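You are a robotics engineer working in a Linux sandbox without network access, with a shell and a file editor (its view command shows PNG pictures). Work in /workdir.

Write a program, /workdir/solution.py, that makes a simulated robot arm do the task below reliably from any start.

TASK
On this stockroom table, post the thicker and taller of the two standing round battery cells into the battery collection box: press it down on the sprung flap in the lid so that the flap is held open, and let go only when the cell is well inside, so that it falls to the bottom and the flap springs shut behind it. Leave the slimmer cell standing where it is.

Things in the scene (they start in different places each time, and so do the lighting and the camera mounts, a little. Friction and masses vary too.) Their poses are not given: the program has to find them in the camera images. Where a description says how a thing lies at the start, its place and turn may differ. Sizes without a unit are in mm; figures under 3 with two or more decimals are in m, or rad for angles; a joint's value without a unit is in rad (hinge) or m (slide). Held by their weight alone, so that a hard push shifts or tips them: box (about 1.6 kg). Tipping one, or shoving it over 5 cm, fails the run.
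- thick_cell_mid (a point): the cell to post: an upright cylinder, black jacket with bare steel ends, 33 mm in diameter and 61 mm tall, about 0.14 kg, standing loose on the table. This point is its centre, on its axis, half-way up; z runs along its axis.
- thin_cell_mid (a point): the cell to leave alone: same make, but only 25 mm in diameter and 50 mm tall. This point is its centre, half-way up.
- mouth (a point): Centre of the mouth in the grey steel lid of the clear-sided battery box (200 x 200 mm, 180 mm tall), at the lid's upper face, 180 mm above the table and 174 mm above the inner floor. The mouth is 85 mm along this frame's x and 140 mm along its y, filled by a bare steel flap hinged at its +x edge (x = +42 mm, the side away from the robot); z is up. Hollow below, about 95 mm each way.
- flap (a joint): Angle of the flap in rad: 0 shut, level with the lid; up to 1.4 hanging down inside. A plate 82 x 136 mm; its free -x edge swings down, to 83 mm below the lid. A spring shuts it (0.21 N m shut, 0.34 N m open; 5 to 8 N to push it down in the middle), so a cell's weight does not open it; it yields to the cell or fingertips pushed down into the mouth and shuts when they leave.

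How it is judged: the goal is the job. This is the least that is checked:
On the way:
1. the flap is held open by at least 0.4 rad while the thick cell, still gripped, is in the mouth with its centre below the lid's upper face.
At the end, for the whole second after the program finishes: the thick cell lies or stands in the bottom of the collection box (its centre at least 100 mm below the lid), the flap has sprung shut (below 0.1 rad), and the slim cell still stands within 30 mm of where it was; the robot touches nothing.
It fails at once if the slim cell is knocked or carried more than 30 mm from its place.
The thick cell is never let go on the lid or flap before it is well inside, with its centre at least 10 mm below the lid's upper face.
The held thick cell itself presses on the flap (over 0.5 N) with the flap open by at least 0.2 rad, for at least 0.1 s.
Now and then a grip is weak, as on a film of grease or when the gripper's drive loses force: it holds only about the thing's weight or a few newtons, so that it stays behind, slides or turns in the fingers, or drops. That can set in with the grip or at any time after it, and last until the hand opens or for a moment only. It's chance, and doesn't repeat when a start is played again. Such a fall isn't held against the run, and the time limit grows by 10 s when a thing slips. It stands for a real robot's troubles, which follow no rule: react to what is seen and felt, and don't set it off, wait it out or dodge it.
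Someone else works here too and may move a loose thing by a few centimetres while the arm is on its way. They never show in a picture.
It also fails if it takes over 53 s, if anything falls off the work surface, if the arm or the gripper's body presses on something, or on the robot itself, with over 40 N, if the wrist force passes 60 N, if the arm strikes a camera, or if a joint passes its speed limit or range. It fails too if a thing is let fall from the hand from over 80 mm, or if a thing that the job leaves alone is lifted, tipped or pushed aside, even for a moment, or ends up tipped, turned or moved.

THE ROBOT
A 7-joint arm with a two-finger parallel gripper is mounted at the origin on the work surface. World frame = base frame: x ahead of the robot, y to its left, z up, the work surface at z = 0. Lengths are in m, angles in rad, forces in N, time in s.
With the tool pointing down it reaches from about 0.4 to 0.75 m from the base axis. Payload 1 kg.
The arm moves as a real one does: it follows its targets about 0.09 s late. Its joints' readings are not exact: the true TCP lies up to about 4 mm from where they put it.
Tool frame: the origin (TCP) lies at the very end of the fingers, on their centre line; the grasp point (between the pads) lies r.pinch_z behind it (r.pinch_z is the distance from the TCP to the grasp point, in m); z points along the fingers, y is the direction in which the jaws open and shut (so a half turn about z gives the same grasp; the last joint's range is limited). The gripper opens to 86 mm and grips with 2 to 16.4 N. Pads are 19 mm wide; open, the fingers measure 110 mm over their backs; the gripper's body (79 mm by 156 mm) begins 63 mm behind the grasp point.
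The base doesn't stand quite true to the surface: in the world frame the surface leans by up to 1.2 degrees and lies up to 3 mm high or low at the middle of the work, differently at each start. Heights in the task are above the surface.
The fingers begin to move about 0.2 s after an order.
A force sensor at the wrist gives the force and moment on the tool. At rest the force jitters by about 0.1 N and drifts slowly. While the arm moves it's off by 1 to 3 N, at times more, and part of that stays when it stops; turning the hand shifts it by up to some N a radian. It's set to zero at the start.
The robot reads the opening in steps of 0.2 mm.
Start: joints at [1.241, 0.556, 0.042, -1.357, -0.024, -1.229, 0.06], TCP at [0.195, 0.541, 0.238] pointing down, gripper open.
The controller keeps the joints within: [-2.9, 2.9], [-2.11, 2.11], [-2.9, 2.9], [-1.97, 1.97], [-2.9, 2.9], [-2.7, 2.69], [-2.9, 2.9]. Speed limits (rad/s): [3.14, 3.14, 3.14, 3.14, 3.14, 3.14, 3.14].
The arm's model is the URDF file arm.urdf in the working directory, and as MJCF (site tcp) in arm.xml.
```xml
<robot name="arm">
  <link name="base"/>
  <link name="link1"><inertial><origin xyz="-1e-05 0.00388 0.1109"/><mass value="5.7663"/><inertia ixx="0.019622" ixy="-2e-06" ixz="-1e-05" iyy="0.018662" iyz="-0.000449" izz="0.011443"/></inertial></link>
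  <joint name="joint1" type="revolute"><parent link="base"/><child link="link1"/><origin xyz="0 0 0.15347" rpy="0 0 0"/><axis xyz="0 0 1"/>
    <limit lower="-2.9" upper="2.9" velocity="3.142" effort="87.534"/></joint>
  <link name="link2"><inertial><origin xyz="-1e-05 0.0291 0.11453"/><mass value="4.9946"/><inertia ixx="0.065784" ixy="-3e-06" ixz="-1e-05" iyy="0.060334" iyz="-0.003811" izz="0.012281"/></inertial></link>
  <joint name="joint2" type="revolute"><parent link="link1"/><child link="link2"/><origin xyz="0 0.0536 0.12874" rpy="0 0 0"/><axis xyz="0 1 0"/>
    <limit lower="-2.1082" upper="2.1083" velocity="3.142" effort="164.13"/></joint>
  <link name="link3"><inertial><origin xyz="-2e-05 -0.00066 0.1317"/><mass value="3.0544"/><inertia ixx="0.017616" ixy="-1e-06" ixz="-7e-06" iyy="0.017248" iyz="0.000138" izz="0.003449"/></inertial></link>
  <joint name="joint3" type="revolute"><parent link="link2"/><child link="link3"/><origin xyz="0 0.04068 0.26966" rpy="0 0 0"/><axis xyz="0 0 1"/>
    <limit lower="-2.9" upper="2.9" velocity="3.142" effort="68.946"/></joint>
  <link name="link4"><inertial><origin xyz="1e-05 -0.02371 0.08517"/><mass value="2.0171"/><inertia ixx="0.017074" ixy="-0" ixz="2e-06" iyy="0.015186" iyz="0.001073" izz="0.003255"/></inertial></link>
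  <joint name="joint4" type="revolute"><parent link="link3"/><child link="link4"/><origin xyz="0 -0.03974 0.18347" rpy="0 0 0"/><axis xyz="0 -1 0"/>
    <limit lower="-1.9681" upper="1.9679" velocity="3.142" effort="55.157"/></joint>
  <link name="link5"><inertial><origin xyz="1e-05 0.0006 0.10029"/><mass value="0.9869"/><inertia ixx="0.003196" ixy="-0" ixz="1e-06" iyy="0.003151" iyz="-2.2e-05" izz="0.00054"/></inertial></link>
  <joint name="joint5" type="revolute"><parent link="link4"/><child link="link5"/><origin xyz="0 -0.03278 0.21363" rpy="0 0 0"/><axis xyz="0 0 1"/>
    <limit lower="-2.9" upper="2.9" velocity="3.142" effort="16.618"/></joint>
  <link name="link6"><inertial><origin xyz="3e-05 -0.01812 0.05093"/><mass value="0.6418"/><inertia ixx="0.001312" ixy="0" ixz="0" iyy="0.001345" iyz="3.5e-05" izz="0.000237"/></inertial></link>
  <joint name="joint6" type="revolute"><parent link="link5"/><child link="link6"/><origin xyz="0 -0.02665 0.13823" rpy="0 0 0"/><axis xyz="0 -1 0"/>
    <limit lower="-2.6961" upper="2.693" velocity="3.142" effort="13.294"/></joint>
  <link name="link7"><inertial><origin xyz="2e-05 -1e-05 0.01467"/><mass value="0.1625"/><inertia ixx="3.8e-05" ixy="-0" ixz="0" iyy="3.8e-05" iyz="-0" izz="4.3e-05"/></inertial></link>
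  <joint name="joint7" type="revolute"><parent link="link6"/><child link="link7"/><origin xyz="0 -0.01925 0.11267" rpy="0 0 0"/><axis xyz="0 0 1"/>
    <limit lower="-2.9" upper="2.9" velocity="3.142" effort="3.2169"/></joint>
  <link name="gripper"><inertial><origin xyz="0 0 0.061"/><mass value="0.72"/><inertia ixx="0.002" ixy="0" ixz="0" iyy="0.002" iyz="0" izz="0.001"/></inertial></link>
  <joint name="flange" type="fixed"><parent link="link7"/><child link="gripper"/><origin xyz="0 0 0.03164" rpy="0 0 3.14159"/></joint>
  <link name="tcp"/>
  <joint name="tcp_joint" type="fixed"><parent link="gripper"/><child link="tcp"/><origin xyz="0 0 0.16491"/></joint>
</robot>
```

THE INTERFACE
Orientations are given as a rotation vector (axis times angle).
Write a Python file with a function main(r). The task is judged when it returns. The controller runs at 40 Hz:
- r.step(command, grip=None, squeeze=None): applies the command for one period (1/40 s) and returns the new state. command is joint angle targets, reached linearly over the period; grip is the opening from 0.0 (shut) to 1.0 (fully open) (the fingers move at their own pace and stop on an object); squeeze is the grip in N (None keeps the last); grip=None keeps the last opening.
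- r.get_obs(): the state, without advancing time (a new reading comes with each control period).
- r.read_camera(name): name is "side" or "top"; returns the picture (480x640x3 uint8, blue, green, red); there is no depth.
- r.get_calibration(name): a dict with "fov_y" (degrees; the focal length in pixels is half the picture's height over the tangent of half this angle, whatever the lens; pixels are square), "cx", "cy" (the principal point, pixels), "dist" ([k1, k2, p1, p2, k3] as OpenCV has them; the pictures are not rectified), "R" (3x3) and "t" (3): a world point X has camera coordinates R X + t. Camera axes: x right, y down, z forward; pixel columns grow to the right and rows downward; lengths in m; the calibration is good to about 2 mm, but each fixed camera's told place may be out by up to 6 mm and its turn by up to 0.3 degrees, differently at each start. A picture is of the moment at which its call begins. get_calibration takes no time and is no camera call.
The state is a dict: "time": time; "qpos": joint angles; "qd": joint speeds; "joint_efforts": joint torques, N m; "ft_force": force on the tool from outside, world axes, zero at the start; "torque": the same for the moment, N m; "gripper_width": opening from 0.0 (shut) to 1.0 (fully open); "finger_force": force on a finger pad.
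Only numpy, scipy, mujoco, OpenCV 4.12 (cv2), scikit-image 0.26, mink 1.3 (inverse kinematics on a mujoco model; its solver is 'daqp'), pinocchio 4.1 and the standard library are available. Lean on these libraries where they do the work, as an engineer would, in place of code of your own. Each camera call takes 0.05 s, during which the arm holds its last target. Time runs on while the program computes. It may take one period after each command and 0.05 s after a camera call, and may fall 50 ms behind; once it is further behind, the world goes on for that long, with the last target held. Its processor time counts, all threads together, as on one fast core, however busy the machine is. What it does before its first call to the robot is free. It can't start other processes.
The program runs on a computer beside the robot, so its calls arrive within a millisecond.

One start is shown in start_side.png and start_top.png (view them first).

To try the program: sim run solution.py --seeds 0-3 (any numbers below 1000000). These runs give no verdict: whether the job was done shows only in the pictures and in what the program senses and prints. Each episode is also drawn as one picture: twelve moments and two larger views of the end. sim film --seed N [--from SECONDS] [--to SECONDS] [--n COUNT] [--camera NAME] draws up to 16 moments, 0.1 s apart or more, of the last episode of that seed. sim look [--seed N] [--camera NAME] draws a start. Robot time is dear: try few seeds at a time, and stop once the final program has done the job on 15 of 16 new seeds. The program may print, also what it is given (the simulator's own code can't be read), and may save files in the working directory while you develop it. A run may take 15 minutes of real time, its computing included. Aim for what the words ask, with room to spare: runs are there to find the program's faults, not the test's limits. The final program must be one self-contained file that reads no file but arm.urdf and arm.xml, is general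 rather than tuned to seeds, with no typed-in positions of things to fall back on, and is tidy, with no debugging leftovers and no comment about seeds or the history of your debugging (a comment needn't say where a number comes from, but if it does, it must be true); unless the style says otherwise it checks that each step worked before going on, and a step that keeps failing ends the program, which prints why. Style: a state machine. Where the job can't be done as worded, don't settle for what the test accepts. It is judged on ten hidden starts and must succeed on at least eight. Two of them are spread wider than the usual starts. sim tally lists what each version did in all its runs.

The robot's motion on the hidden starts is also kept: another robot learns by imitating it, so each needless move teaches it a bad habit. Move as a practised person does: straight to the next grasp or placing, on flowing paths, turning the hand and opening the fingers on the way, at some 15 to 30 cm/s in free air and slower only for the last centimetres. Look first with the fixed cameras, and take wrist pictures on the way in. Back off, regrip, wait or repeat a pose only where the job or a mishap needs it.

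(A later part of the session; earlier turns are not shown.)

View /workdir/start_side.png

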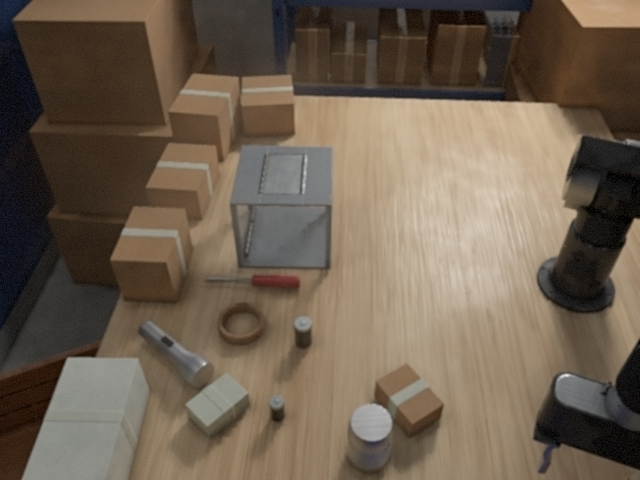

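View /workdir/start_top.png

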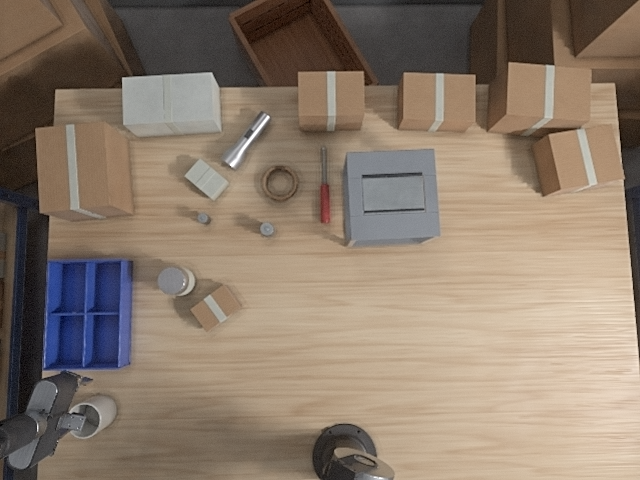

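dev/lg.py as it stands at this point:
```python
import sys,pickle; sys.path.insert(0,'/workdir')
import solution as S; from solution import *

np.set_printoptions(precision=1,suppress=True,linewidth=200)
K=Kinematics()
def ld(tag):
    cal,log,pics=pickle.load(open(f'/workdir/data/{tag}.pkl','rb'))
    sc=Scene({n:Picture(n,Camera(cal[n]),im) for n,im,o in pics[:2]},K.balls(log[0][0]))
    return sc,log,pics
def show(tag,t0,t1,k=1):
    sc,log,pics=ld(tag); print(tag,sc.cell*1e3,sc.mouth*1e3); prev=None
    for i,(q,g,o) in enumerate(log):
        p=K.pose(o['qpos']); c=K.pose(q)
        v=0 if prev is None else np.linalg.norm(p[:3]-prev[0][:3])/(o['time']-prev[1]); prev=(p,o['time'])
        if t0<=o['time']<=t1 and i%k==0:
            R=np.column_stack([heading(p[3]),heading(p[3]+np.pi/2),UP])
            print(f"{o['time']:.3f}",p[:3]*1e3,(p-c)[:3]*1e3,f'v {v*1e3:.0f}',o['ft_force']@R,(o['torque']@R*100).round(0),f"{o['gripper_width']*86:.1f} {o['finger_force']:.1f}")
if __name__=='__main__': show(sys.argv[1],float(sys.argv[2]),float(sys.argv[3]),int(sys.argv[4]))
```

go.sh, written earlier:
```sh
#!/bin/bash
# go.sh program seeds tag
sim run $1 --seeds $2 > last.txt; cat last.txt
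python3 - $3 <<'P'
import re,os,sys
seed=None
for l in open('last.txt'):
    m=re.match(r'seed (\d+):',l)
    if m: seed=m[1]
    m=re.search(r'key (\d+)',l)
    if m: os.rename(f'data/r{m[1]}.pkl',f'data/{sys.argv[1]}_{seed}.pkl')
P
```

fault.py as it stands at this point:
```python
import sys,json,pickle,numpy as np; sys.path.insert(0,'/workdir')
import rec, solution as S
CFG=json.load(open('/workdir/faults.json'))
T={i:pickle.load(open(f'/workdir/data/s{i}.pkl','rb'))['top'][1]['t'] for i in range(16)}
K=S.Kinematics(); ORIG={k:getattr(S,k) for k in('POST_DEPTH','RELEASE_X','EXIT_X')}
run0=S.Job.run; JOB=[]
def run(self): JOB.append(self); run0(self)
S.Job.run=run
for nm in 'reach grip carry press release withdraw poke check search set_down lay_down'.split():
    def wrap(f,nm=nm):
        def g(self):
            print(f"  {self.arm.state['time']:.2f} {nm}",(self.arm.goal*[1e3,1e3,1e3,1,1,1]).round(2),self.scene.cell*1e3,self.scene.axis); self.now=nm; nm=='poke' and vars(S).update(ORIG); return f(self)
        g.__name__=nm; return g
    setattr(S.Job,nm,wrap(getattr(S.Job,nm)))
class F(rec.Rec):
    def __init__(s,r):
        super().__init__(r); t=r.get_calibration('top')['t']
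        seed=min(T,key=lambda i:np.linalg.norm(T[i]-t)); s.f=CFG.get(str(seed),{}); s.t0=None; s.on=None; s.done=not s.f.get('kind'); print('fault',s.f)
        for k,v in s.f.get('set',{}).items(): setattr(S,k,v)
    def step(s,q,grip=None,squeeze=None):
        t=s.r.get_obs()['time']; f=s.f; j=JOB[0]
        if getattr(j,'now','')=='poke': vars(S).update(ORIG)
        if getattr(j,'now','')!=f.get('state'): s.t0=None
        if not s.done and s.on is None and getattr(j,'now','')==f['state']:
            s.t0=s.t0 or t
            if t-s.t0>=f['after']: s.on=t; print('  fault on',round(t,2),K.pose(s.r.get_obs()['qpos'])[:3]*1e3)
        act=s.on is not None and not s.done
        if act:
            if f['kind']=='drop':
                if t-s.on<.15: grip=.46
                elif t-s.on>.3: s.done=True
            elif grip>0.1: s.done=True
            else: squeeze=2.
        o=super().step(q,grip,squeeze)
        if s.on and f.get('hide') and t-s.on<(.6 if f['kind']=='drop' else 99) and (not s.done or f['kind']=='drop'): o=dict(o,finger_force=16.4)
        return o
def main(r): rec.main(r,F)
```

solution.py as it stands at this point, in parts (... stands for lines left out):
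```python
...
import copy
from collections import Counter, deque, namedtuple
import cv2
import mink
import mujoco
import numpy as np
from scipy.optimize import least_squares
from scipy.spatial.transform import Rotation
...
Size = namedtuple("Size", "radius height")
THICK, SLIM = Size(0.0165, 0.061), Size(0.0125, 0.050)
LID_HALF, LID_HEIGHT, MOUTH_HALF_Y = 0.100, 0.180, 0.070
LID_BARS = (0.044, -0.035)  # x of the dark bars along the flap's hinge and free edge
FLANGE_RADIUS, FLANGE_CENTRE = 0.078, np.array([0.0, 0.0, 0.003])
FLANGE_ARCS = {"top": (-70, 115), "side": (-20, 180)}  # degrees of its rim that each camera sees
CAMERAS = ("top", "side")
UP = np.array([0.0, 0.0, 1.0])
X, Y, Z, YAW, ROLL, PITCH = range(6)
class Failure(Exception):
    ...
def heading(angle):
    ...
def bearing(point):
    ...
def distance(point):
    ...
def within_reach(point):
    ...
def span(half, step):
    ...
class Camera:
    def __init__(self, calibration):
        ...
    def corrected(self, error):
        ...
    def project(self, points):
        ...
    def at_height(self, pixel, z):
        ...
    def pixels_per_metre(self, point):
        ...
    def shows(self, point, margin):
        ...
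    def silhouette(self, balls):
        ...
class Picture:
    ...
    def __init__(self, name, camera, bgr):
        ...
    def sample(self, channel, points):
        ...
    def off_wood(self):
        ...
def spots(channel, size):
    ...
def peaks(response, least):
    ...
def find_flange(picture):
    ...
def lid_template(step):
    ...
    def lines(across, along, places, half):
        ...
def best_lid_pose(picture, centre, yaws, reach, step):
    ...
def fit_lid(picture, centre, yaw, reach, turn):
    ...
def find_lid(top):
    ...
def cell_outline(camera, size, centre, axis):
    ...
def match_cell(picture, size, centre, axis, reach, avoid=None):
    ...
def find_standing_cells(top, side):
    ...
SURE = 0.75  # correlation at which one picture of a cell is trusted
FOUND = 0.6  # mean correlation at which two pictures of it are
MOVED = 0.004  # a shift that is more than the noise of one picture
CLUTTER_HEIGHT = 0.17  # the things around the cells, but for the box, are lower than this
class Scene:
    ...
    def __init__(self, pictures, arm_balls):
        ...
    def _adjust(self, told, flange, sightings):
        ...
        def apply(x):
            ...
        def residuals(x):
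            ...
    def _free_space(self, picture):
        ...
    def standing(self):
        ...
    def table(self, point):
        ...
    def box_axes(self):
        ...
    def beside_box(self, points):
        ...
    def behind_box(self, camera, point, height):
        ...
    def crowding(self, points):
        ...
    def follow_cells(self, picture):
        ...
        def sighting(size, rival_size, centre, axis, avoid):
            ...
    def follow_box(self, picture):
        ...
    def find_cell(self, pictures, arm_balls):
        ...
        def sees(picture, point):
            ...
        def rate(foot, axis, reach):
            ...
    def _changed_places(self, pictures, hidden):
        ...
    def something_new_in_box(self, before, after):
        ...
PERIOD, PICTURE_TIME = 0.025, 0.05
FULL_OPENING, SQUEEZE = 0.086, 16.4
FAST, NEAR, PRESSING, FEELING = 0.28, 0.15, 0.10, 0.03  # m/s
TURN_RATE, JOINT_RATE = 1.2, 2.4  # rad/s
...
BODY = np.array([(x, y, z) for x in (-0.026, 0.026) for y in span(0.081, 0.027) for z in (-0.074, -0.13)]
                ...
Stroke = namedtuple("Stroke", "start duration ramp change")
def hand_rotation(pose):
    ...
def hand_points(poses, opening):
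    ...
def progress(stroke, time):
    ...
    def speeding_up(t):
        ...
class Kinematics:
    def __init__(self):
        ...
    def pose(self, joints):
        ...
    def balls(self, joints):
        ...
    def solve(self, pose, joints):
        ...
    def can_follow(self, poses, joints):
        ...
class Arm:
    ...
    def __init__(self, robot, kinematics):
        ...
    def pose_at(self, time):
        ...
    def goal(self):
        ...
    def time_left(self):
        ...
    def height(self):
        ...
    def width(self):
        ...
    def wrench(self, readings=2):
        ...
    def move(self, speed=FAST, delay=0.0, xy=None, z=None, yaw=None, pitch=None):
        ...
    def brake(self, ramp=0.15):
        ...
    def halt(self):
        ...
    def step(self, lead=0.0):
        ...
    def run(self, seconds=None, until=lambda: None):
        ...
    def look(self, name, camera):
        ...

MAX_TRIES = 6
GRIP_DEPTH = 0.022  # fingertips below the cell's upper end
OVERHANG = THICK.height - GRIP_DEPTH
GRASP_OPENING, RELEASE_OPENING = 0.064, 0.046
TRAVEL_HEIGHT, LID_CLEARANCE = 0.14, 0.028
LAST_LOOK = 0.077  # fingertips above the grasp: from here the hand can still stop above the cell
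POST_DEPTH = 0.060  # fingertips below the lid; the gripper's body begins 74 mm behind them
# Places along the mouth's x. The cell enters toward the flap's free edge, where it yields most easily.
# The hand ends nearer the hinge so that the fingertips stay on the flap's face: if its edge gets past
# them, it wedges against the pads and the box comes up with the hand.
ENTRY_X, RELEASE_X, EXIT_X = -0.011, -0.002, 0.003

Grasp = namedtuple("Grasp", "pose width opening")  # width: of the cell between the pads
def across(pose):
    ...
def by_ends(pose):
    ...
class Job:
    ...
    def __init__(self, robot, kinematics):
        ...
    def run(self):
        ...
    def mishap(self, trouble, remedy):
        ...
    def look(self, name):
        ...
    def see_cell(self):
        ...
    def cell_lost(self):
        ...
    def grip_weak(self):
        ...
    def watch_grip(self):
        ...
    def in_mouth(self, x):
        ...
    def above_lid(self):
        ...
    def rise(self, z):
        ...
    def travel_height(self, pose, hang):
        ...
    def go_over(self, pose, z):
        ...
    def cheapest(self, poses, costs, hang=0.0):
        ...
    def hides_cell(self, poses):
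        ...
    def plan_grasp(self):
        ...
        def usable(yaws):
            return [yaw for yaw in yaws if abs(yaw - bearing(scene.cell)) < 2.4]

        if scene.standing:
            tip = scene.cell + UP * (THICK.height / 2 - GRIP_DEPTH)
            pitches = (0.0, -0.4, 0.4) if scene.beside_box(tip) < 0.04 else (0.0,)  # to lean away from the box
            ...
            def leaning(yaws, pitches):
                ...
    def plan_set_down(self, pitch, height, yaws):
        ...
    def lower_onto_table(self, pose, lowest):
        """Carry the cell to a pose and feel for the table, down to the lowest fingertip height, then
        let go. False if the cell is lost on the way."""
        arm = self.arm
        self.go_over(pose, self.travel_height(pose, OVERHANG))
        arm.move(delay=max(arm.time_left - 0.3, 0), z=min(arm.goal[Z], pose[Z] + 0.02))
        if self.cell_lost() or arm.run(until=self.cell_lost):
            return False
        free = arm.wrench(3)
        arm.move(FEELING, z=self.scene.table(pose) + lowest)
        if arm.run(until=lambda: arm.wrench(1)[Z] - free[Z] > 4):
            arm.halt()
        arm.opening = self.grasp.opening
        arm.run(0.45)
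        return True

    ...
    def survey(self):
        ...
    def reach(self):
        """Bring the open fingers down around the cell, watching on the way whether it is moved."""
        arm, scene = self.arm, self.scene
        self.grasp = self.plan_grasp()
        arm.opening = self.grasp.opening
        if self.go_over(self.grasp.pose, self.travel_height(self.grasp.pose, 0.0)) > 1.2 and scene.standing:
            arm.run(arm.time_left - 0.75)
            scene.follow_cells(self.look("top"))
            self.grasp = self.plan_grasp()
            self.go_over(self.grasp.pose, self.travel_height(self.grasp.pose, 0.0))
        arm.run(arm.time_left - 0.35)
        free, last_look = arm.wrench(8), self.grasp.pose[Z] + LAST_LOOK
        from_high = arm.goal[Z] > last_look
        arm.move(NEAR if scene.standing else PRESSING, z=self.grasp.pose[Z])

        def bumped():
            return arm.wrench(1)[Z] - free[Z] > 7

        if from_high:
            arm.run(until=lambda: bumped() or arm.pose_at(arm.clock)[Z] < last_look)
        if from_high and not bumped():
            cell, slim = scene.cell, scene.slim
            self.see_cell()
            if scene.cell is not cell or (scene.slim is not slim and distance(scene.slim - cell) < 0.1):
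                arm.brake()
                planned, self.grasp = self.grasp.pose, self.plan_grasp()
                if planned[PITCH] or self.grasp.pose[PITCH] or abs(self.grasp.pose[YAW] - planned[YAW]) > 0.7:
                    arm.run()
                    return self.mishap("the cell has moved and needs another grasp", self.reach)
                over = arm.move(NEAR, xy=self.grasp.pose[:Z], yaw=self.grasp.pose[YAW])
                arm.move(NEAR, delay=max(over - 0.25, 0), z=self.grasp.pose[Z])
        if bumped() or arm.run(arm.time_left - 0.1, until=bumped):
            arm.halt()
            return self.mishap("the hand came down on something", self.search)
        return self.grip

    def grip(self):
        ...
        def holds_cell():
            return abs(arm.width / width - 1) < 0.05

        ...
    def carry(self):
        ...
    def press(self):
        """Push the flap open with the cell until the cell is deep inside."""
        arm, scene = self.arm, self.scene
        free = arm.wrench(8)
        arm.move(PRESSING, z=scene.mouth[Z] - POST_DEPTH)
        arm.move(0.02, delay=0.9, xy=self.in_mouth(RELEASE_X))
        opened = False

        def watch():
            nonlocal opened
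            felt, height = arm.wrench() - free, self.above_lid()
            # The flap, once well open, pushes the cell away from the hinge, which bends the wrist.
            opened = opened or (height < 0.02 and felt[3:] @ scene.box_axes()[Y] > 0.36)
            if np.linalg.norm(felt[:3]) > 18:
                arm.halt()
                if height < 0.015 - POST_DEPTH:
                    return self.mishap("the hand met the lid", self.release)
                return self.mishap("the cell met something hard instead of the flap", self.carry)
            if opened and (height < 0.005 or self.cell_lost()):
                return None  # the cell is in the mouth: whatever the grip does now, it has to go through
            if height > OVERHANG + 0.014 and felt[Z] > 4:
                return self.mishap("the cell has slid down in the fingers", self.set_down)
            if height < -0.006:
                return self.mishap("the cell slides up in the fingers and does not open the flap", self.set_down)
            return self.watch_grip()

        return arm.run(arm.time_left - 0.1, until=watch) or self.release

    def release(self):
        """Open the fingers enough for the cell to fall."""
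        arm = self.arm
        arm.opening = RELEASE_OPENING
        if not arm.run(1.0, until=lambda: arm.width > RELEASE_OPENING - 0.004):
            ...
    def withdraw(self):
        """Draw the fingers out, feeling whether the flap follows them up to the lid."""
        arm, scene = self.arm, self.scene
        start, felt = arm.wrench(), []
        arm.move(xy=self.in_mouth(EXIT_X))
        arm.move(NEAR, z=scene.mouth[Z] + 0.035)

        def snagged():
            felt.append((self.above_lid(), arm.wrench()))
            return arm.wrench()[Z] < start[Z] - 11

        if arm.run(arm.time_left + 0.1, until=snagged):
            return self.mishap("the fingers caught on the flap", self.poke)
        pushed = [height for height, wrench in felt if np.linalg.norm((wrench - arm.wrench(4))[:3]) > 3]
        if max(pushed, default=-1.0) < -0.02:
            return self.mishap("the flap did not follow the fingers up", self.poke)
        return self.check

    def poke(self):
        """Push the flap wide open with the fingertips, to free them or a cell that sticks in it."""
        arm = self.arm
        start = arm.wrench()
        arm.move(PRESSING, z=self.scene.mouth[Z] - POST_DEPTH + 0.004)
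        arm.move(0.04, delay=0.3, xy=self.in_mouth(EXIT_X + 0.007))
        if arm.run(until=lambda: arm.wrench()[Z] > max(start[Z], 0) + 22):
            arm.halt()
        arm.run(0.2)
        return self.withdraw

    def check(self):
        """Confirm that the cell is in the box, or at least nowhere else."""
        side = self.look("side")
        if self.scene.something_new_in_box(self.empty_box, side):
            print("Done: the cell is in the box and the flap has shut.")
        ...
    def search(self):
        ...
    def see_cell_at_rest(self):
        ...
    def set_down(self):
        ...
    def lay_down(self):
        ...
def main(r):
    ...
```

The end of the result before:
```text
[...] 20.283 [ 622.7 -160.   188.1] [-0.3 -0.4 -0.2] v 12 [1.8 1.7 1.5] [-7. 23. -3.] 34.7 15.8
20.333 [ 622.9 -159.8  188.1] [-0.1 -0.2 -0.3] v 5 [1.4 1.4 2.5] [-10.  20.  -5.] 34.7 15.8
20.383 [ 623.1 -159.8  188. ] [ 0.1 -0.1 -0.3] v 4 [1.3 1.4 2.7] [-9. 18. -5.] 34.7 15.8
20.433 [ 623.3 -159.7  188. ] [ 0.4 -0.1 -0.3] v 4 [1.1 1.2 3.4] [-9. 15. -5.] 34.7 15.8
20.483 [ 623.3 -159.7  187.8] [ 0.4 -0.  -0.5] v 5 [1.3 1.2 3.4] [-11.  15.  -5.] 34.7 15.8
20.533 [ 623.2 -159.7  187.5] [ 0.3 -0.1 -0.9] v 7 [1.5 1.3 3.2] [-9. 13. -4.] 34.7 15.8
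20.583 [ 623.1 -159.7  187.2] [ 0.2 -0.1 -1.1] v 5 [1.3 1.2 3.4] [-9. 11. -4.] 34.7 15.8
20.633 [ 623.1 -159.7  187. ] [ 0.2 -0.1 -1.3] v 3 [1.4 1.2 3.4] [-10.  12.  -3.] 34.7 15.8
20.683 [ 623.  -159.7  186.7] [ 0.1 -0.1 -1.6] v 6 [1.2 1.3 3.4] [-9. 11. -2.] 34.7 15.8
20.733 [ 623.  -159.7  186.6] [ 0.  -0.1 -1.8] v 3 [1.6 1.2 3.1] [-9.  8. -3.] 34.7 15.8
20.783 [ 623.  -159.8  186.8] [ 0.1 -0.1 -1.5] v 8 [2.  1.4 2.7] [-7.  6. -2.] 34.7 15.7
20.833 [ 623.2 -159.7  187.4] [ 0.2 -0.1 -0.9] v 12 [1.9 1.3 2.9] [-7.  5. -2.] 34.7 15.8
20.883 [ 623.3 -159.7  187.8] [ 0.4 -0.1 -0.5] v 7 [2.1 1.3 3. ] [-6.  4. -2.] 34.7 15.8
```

```bash
cd /workdir && cp solution.py dev/v7.py && python3 - <<'P'
s=open('solution.py').read()
def rep(a,b):
    global s
    assert s.count(a)==1,(s.count(a),a)
    s=s.replace(a,b)
rep("pitches = (0.0, -0.4, 0.4) if","pitches = (0.0, -0.6, 0.6) if")
rep("""            return abs(arm.width / width - 1) < 0.05
""","""            return -0.002 < arm.width - width < 0.005  # a lying cell may be a little askew between the pads
""")
rep("""            if np.linalg.norm(felt[:3]) > 18:
                arm.halt()
""","""            if np.linalg.norm(felt[:3]) > 18:
""")
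rep("""        return arm.run(arm.time_left - 0.1, until=watch) or self.release
""","""        remedy = arm.run(arm.time_left - 0.1, until=watch)
        if remedy:
            arm.halt()
        return remedy or self.release
""")
rep("""            return self.mishap("the fingers caught on the flap", self.poke)
""","""            arm.halt()
            return self.mishap("the fingers caught on the flap", self.unhook)
""")
rep('''    def poke(self):
        """Push the flap wide open with the fingertips, to free them or a cell that sticks in it."""
        arm = self.arm
        start = arm.wrench()
        arm.move(PRESSING, z=self.scene.mouth[Z] - POST_DEPTH + 0.004)
        arm.move(0.04, delay=0.3, xy=self.in_mouth(EXIT_X + 0.007))
        if arm.run(until=lambda: arm.wrench()[Z] > max(start[Z], 0) + 22):
            arm.halt()
        arm.run(0.2)
        return self.withdraw
''','''    def push_in(self):
        """Push the flap wide open with the empty fingers."""
        arm = self.arm
        most = max(arm.wrench()[Z], 0) + 18
        arm.move(PRESSING, z=self.scene.mouth[Z] - POST_DEPTH)
        if arm.run(arm.time_left + 0.2, until=lambda: arm.wrench()[Z] > most):
            arm.halt()

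    def poke(self):
        """Free whatever sticks in the flap."""
        self.push_in()
        return self.withdraw

    def unhook(self):
        """Get the fingers off the flap's edge, which cannot wedge while they slide along it."""
        arm = self.arm
        arm.opening = FULL_OPENING
        self.push_in()
        arm.move(0.05, z=arm.goal[Z] + 0.035)
        arm.run(0.2)
        arm.opening = 0.0
        arm.run(arm.time_left + 0.1)
        return self.withdraw
''')
open('solution.py','w').write(s)
f=open('fault.py').read()
f=f.replace("withdraw poke check","withdraw poke unhook check").replace("nm=='poke'","nm=='unhook'").replace("=='poke': vars","=='unhook': vars")
open('fault.py','w').write(f)
P
cat > faults.json <<'E'
{"7":{"kind":"drop","state":"carry","after":1.2,"hide":1},
 "9":{"set":{"POST_DEPTH":0.067,"RELEASE_X":-0.016,"EXIT_X":-0.018}},
 "10":{"kind":"drop","state":"press","after":0.62,"hide":1},
 "11":{"kind":"weak","state":"press","after":0.55}}
E
./go.sh fault.py 7,9,10,11 g
```

```text
seed 7: ran (39.83 s, 1.28 s of it while the program computed)
  peaks (forces smoothed over 0.04 s; joint_speed as a share of its limit): {'wrist_N': 9.23, 'joint_speed': 0.75}
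  printed:
    fault {'kind': 'drop', 'state': 'carry', 'after': 1.2, 'hide': 1}
      0.00 reach [193.9 540.2 231.5   1.2   0.    0. ] [499.  250.3  30.4] [0. 0. 1.]
      2.78 grip [499.  250.3  38.9   1.2   0.    0. ] [499.  250.3  30.4] [0. 0. 1.]
      3.21 carry [499.  250.3  38.9   1.2   0.    0. ] [499.  250.3  30.4] [0. 0. 1.]
      fault on 4.43 [516.2 150.3 244.8]
    4.9 s: the cell slipped out of the fingers
      4.88 search [540.6 -21.6 247.7   0.1  -0.   -0. ] [499.  250.3  30.4] [0. 0. 1.]
      8.37 reach [ 360.2 -215.9  271.7   -0.     0.     0. ] [586.3  36.5  17. ] [1. 0. 0.]
      12.38 grip [586.3  39.5  13.   -1.6   0.   -0.5] [586.3  36.5  17. ] [1. 0. 0.]
      12.78 lay_down [586.3  39.5  13.   -1.6   0.   -0.5] [586.3  36.5  17. ] [1. 0. 0.]
      17.81 search [512.5 169.9  18.7   0.3  -0.    0. ] [512.6 169.9  12.6] [1. 0. 0.]
      21.83 reach [413.2 -75.1 271.7   0.3   0.    0. ] [522.1 172.5  16.6] [-0.3  1.   0. ]
      25.98 grip [521.1 175.3  12.6   1.9   0.    0.7] [522.1 172.5  16.6] [-0.3  1.   0. ]
      26.41 set_down [521.1 175.3  12.6   1.9   0.    0.7] [522.1 172.5  16.6] [-0.3  1.   0. ]
      32.23 grip [587.3 301.2  39.    2.    0.    0. ] [587.3 301.2  30.5] [0. 0. 1.]
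      32.71 carry [587.3 301.2  39.    2.    0.    0. ] [587.3 301.2  30.5] [0. 0. 1.]
      35.36 press [550.  -89.9 247.7  -0.2   0.    0. ] [587.3 301.2  30.5] [0. 0. 1.]
      36.98 release [558.8 -92.1 120.7  -0.2   0.    0. ] [587.3 301.2  30.5] [0. 0. 1.]
      37.36 withdraw [558.8 -92.1 120.7  -0.2   0.    0. ] [587.3 301.2  30.5] [0. 0. 1.]
      38.48 check [563.6 -93.3 215.7  -0.2   0.    0. ] [587.3 301.2  30.5] [0. 0. 1.]
    Done: the cell is in the box and the flap has shut.
    key 19966836
seed 9: ran (12.44 s, 0.29 s of it while the program computed)
  peaks (forces smoothed over 0.04 s; joint_speed as a share of its limit): {'wrist_N': 17.14, 'joint_speed': 0.23}; upsets: ['thick_cell was moved 22 mm at 1.5 s']
  printed:
    fault {'set': {'POST_DEPTH': 0.067, 'RELEASE_X': -0.016, 'EXIT_X': -0.018}}
      0.00 reach [193.9 541.2 238.2   1.2   0.    0. ] [399.  268.8  25.3] [0. 0. 1.]
      2.74 grip [380.5 258.7  33.8   0.7   0.    0. ] [380.5 258.7  25.3] [0. 0. 1.]
      3.17 carry [380.5 258.7  33.8   0.7   0.    0. ] [380.5 258.7  25.3] [0. 0. 1.]
      5.94 press [ 514.2 -291.6  243.2    0.2    0.     0. ] [380.5 258.7  25.3] [0. 0. 1.]
      7.64 release [ 509.3 -292.8  109.2    0.2    0.     0. ] [380.5 258.7  25.3] [0. 0. 1.]
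      8.02 withdraw [ 509.3 -292.8  109.2    0.2    0.     0. ] [380.5 258.7  25.3] [0. 0. 1.]
    8.5 s: the fingers caught on the flap
      8.52 unhook [ 502.3 -292.4  132.6    0.2    0.     0. ] [380.5 258.7  25.3] [0. 0. 1.]
      10.09 withdraw [ 502.3 -292.4  151.2    0.2    0.     0. ] [380.5 258.7  25.3] [0. 0. 1.]
      10.92 check [ 527.7 -288.1  211.2    0.2    0.     0. ] [380.5 258.7  25.3] [0. 0. 1.]
    Done: the cell is in the box and the flap has shut.
    key 19925085
seed 10: ran (37.54 s, 0.99 s of it while the program computed)
  peaks (forces smoothed over 0.04 s; joint_speed as a share of its limit): {'wrist_N': 24.06, 'joint_speed': 0.66}
  printed:
    fault {'kind': 'drop', 'state': 'press', 'after': 0.62, 'hide': 1}
      0.00 reach [193.4 540.4 231.6   1.2   0.    0. ] [467.4 278.9  27.8] [0. 0. 1.]
      2.73 grip [467.4 278.9  36.3   0.9   0.    0. ] [467.4 278.9  27.8] [0. 0. 1.]
      3.16 carry [467.4 278.9  36.3   0.9   0.    0. ] [467.4 278.9  27.8] [0. 0. 1.]
      5.63 press [ 622.6 -185.3  242.8   -0.3    0.     0. ] [467.4 278.9  27.8] [0. 0. 1.]
      fault on 6.26 [ 623.  -184.4  211.4]
    6.8 s: the cell met something hard instead of the flap
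      6.78 carry [ 626.1 -187.   164.    -0.3    0.     0. ] [467.4 278.9  27.8] [0. 0. 1.]
    6.8 s: the cell slipped out of the fingers
      6.81 search [ 626.3 -187.1  164.1   -0.3    0.     0. ] [467.4 278.9  27.8] [0. 0. 1.]
      11.07 reach [ 295.5 -298.4  266.8   -0.3    0.     0. ] [646.8 -97.4 192.3] [-0.9  0.4  0. ]
      13.53 grip [644.  -96.3 188.3  -0.4   0.   -0.7] [646.8 -97.4 192.3] [-0.9  0.4  0. ]
    14.5 s: the fingers shut to 12 mm, not on the thick cell
      14.48 search [644.  -96.3 188.3  -0.4   0.   -0.7] [646.8 -97.4 192.3] [-0.9  0.4  0. ]
      18.46 reach [ 334.8 -253.7  266.8   -0.1    0.     0. ] [ 667.7 -104.1  192.3] [-0.5  0.9  0. ]
      20.72 grip [ 666.3 -101.4  188.3   -1.1    0.    -0.7] [ 667.7 -104.1  192.3] [-0.5  0.9  0. ]
      21.14 set_down [ 666.3 -101.4  188.3   -1.1    0.    -0.7] [ 667.7 -104.1  192.3] [-0.5  0.9  0. ]
      27.72 reach [498.7 -36.   35.4   1.5   0.    0. ] [499.8 -24.   26.9] [0. 0. 1.]
      29.77 grip [499.9 -24.   35.4   1.9   0.    0. ] [499.8 -24.   26.9] [0. 0. 1.]
      30.19 carry [499.9 -24.   35.4   1.9   0.    0. ] [499.8 -24.   26.9] [0. 0. 1.]
      33.07 press [ 622.6 -185.3  242.8   -0.3    0.     0. ] [499.8 -24.   26.9] [0. 0. 1.]
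      34.69 release [ 631.2 -188.2  115.8   -0.3    0.     0. ] [499.8 -24.   26.9] [0. 0. 1.]
      35.07 withdraw [ 631.2 -188.2  115.8   -0.3    0.     0. ] [499.8 -24.   26.9] [0. 0. 1.]
      36.19 check [ 635.9 -189.8  210.8   -0.3    0.     0. ] [499.8 -24.   26.9] [0. 0. 1.]
    Done: the cell is in the box and the flap has shut.
    key 19969653
seed 11: ran (19.37 s, 0.4 s of it while the program computed)
  peaks (forces smoothed over 0.04 s; joint_speed as a share of its limit): {'wrist_N': 10.71, 'joint_speed': 0.35}
  printed:
    fault {'kind': 'weak', 'state': 'press', 'after': 0.55}
      0.00 reach [193.9 540.2 231.7   1.2   0.    0. ] [369.4 252.8  29.4] [0. 0. 1.]
      2.76 grip [369.4 252.8  37.9   1.2   0.    0. ] [369.4 252.8  29.4] [0. 0. 1.]
      3.18 carry [369.4 252.8  37.9   1.2   0.    0. ] [369.4 252.8  29.4] [0. 0. 1.]
      5.88 press [ 388.7 -295.6  248.5   -0.4    0.     0. ] [369.4 252.8  29.4] [0. 0. 1.]
      fault on 6.46 [ 389.  -295.2  222.6]
    6.7 s: the grip went weak
      6.66 set_down [ 389.1 -295.9  202.9   -0.4   -0.    -0. ] [369.4 252.8  29.4] [0. 0. 1.]
      12.13 grip [ 446.8 -109.3   39.8    1.3    0.     0. ] [ 446.8 -109.3   31.3] [0. 0. 1.]
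      12.70 carry [ 446.8 -109.3   39.8    1.3    0.     0. ] [ 446.8 -109.3   31.3] [0. 0. 1.]
      14.90 press [ 388.7 -295.6  248.5   -0.4    0.     0. ] [ 446.8 -109.3   31.3] [0. 0. 1.]
      16.52 release [ 396.9 -299.2  121.5   -0.4    0.     0. ] [ 446.8 -109.3   31.3] [0. 0. 1.]
      16.90 withdraw [ 396.9 -299.2  121.5   -0.4    0.     0. ] [ 446.8 -109.3   31.3] [0. 0. 1.]
      18.02 check [ 401.5 -301.2  216.5   -0.4    0.     0. ] [ 446.8 -109.3   31.3] [0. 0. 1.]
    Done: the cell is in the box and the flap has shut.
    key 19932315
seed 7 drawn, picture: /workdir/pics/film_57_7.png
seed 9 drawn, picture: /workdir/pics/film_57_9.png
seed 10 drawn, picture: /workdir/pics/film_57_10.png
seed 11 drawn, picture: /workdir/pics/film_57_11.png
4 run
```

View /workdir/pics/film_57_9.png

```bash
cd /workdir && python3 dev/lg.py g_9 8.3 11 3; sim tally
```

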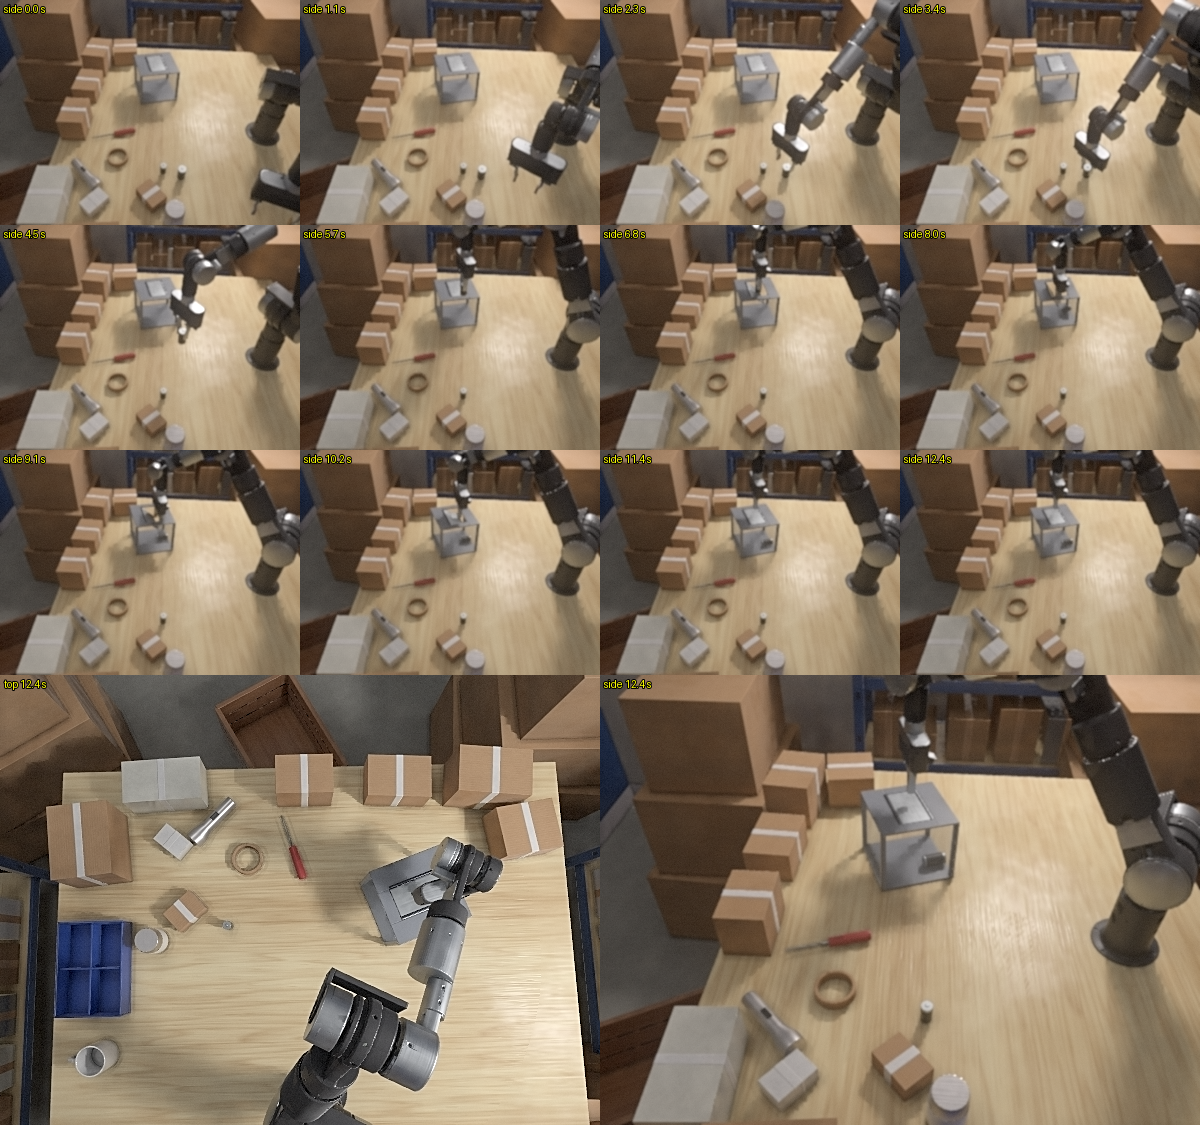

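```text
g_9 [399.  268.8  25.3] [ 524.8 -288.8  176.2]
8.317 [ 507.8 -290.   110.3] [  0.4   3.3 -14. ] v 60 [-4.4  0.3  0.5] [25. 59. -3.] 46.0 1.7
8.392 [ 501.2 -291.4  116. ] [ -6.2   1.9 -18.5] v 136 [-8.8 -1.2 -4. ] [ -6. 130.  -6.] 46.0 3.2
8.467 [ 498.2 -292.7  125.8] [ -9.2   0.6 -20. ] v 149 [-9.6 -0.4 -2.7] [  9. 141.   4.] 46.0 3.4
8.542 [ 504.3 -291.2  134.8] [1.9 1.2 2.3] v 127 [ -1.5  -3.3 -14.1] [-52.  33. -15.] 46.0 10.4
8.617 [ 508.3 -288.7  137.8] [6.  3.7 7.7] v 28 [ 0.4  1.6 -7.2] [69.  2. 24.] 46.0 8.1
8.692 [ 511.2 -289.2  136.2] [ 8.8  3.2 12.8] v 17 [4.9 2.5 9.9] [117.  43.  -3.] 46.0 25.3
8.767 [ 512.6 -291.3  134. ] [10.2  1.1 16.5] v 105 [3.2 3.5 9.2] [ 71. -33.  -3.] 49.9 11.8
8.842 [ 518.1 -295.4  128.9] [15.8 -3.1 12.7] v 78 [ 5.3 -4.9  8.5] [ -39. -103.  -18.] 61.4 5.6
8.917 [ 517.  -298.8  127.4] [14.6 -6.5 11.3] v 49 [ 3.6 -7.4  5.9] [-76. -55.  -9.] 74.7 5.6
8.992 [ 513.8 -296.4  125.1] [11.5 -4.   9. ] v 46 [ 0.3 -4.5  3.7] [-59. -11. -13.] 83.5 3.8
9.067 [ 513.6 -295.6  124.4] [11.3 -3.3  8.2] v 4 [ 2.7 -3.4  5.8] [-29. -47. -10.] 85.4 5.3
9.142 [ 513.6 -295.4  124.1] [11.2 -3.1  7.2] v 7 [ 2.3 -4.7  7.4] [-49. -43. -15.] 85.8 4.6
9.217 [ 513.5 -295.4  124.1] [11.2 -3.1  5. ] v 1 [ 3.2 -4.9  6.5] [-54. -55. -13.] 85.8 5.1
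9.292 [ 513.3 -295.3  124.1] [11.  -3.   1.4] v 9 [ 4.7 -5.4  5.4] [-77. -73. -14.] 86.0 5.6
9.367 [ 510.8 -294.1  123.8] [ 8.4 -1.7 -2.6] v 52 [ 3.7 -5.1  4. ] [-83. -56.  -5.] 86.0 4.9
9.442 [ 507.  -292.3  123.9] [ 4.7  0.1 -6.2] v 57 [ 1.3 -4.6 -1.8] [-81. -34.  -3.] 86.0 4.8
9.517 [ 502.9 -289.   124.6] [ 0.6  3.4 -9.3] v 73 [ 0.9 -1.5 -4.8] [-23. -14.   4.] 78.8 7.8
9.592 [ 500.6 -287.3  126.8] [ -1.8   5.1 -10.8] v 45 [ 0.7 -1.4 -9.5] [-11.   9.   6.] 66.3 11.3
9.667 [ 498.4 -287.6  130.2] [ -4.    4.8 -11.2] v 57 [ -0.4  -1.2 -13. ] [-4. 41.  5.] 53.1 13.2
9.742 [ 497.1 -289.6  134.2] [ -5.2   2.8 -10.9] v 61 [ -1.1  -1.8 -15.5] [-13.  50. -15.] 39.2 13.1
9.817 [ 496.5 -290.6  138.7] [-5.8  1.8 -9.9] v 62 [ -2.9  -2.2 -17.3] [-28.  79.  -8.] 25.4 14.8
9.892 [ 499.1 -290.2  144.6] [-3.3  2.1 -6.1] v 130 [-2.2  1.2 -5.2] [36. 16.  2.] 11.7 4.0
9.967 [ 505.3 -294.9  156. ] [ 3.  -2.5  4.9] v 140 [-3.6  1.1  3.4] [41. 32. 13.] 2.5 2.9
10.042 [ 505.6 -295.1  157.4] [ 3.2 -2.7  6.2] v 19 [-3.2  0.5  3.7] [28. 24.  5.] 0.6 1.8
10.117 [ 505.6 -295.   157.1] [ 3.2 -2.6  5.9] v 13 [-2.3  0.4  3.4] [34.  8.  6.] 0.4 1.7
10.192 [ 505.5 -295.   157.4] [ 1.1 -3.   5.1] v 7 [-2.8 -0.1  3.5] [20. 19.  6.] 0.4 1.8
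10.267 [ 505.3 -294.9  157.5] [-5.8 -4.   0.7] v 16 [-1.2 -0.7  1.6] [  9. -15.   4.] 0.4 2.4
10.342 [ 505.1 -294.9  159.8] [-14.9  -5.6  -5.5] v 34 [-6.2 -0.8  0.9] [ 6. 80.  6.] 0.4 1.9
10.417 [ 510.9 -294.8  165.8] [-15.3  -6.5 -10.4] v 160 [-6.  -1.4  0.9] [ 7. 83.  6.] 0.4 1.8
10.492 [ 519.7 -293.5  176.6] [ -8.   -5.4 -10.8] v 185 [-5.7 -0.7  3.8] [ 2. 74.  3.] 0.4 2.0
10.567 [ 524.9 -292.4  185.1] [ -2.8  -4.3 -13.1] v 116 [-0.6 -0.8 -0.8] [ -3. -13.   3.] 0.4 0.0
10.642 [ 525.4 -290.2  192.9] [ -2.3  -2.2 -13.3] v 128 [-1.3 -0.1 -1.8] [ 9. -2.  4.] 0.4 0.0
10.717 [ 526.4 -290.9  202.8] [-1.3 -2.9 -7.5] v 126 [-1.4 -1.4  0. ] [-1. -4.  3.] 0.4 0.0
10.792 [ 526.8 -291.1  208.8] [-1.  -3.  -2.4] v 57 [-2.2 -1.3  0.5] [-2. -1.  3.] 0.4 0.0
10.867 [ 527.4 -289.5  210.1] [-0.4 -1.4 -1. ] v 25 [-1.4 -1.3  0.4] [-0. -2.  3.] 0.4 0.0
version 1, probe.py: 16 runs, on seeds 0-15; peak wrist force 2 N, highest fall 0 mm, largest shift of a thing to be left alone 0 mm
version 2, explore.py: 1 runs, on seeds 7; peak wrist force 7 N, highest fall 56 mm, largest shift of a thing to be left alone 0 mm
version 3, rec.py: 16 runs, on seeds 0-15; peak wrist force 18 N, highest fall 56 mm, largest shift of a thing to be left alone 0 mm
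version 4, fault.py: 8 runs, on seeds 4-7; peak wrist force 32 N, highest fall 110 mm, largest shift of a thing to be left alone 1 mm
version 5, fault.py: 4 runs, on seeds 4-7; peak wrist force 62 N, highest fall 176 mm, largest shift of a thing to be left alone 0 mm
version 6, fault.py: 4 runs, on seeds 5-8; peak wrist force 11 N, highest fall 169 mm, largest shift of a thing to be left alone 0 mm
version 7, fault.py: 4 runs, on seeds 7-10; peak wrist force 38 N, highest fall 153 mm, largest shift of a thing to be left alone 0 mm
version 8, fault.py: 4 runs, on seeds 7,9-11; peak wrist force 24 N, highest fall 183 mm, largest shift of a thing to be left alone 0 mm
The program as it stands hasn't run.
```

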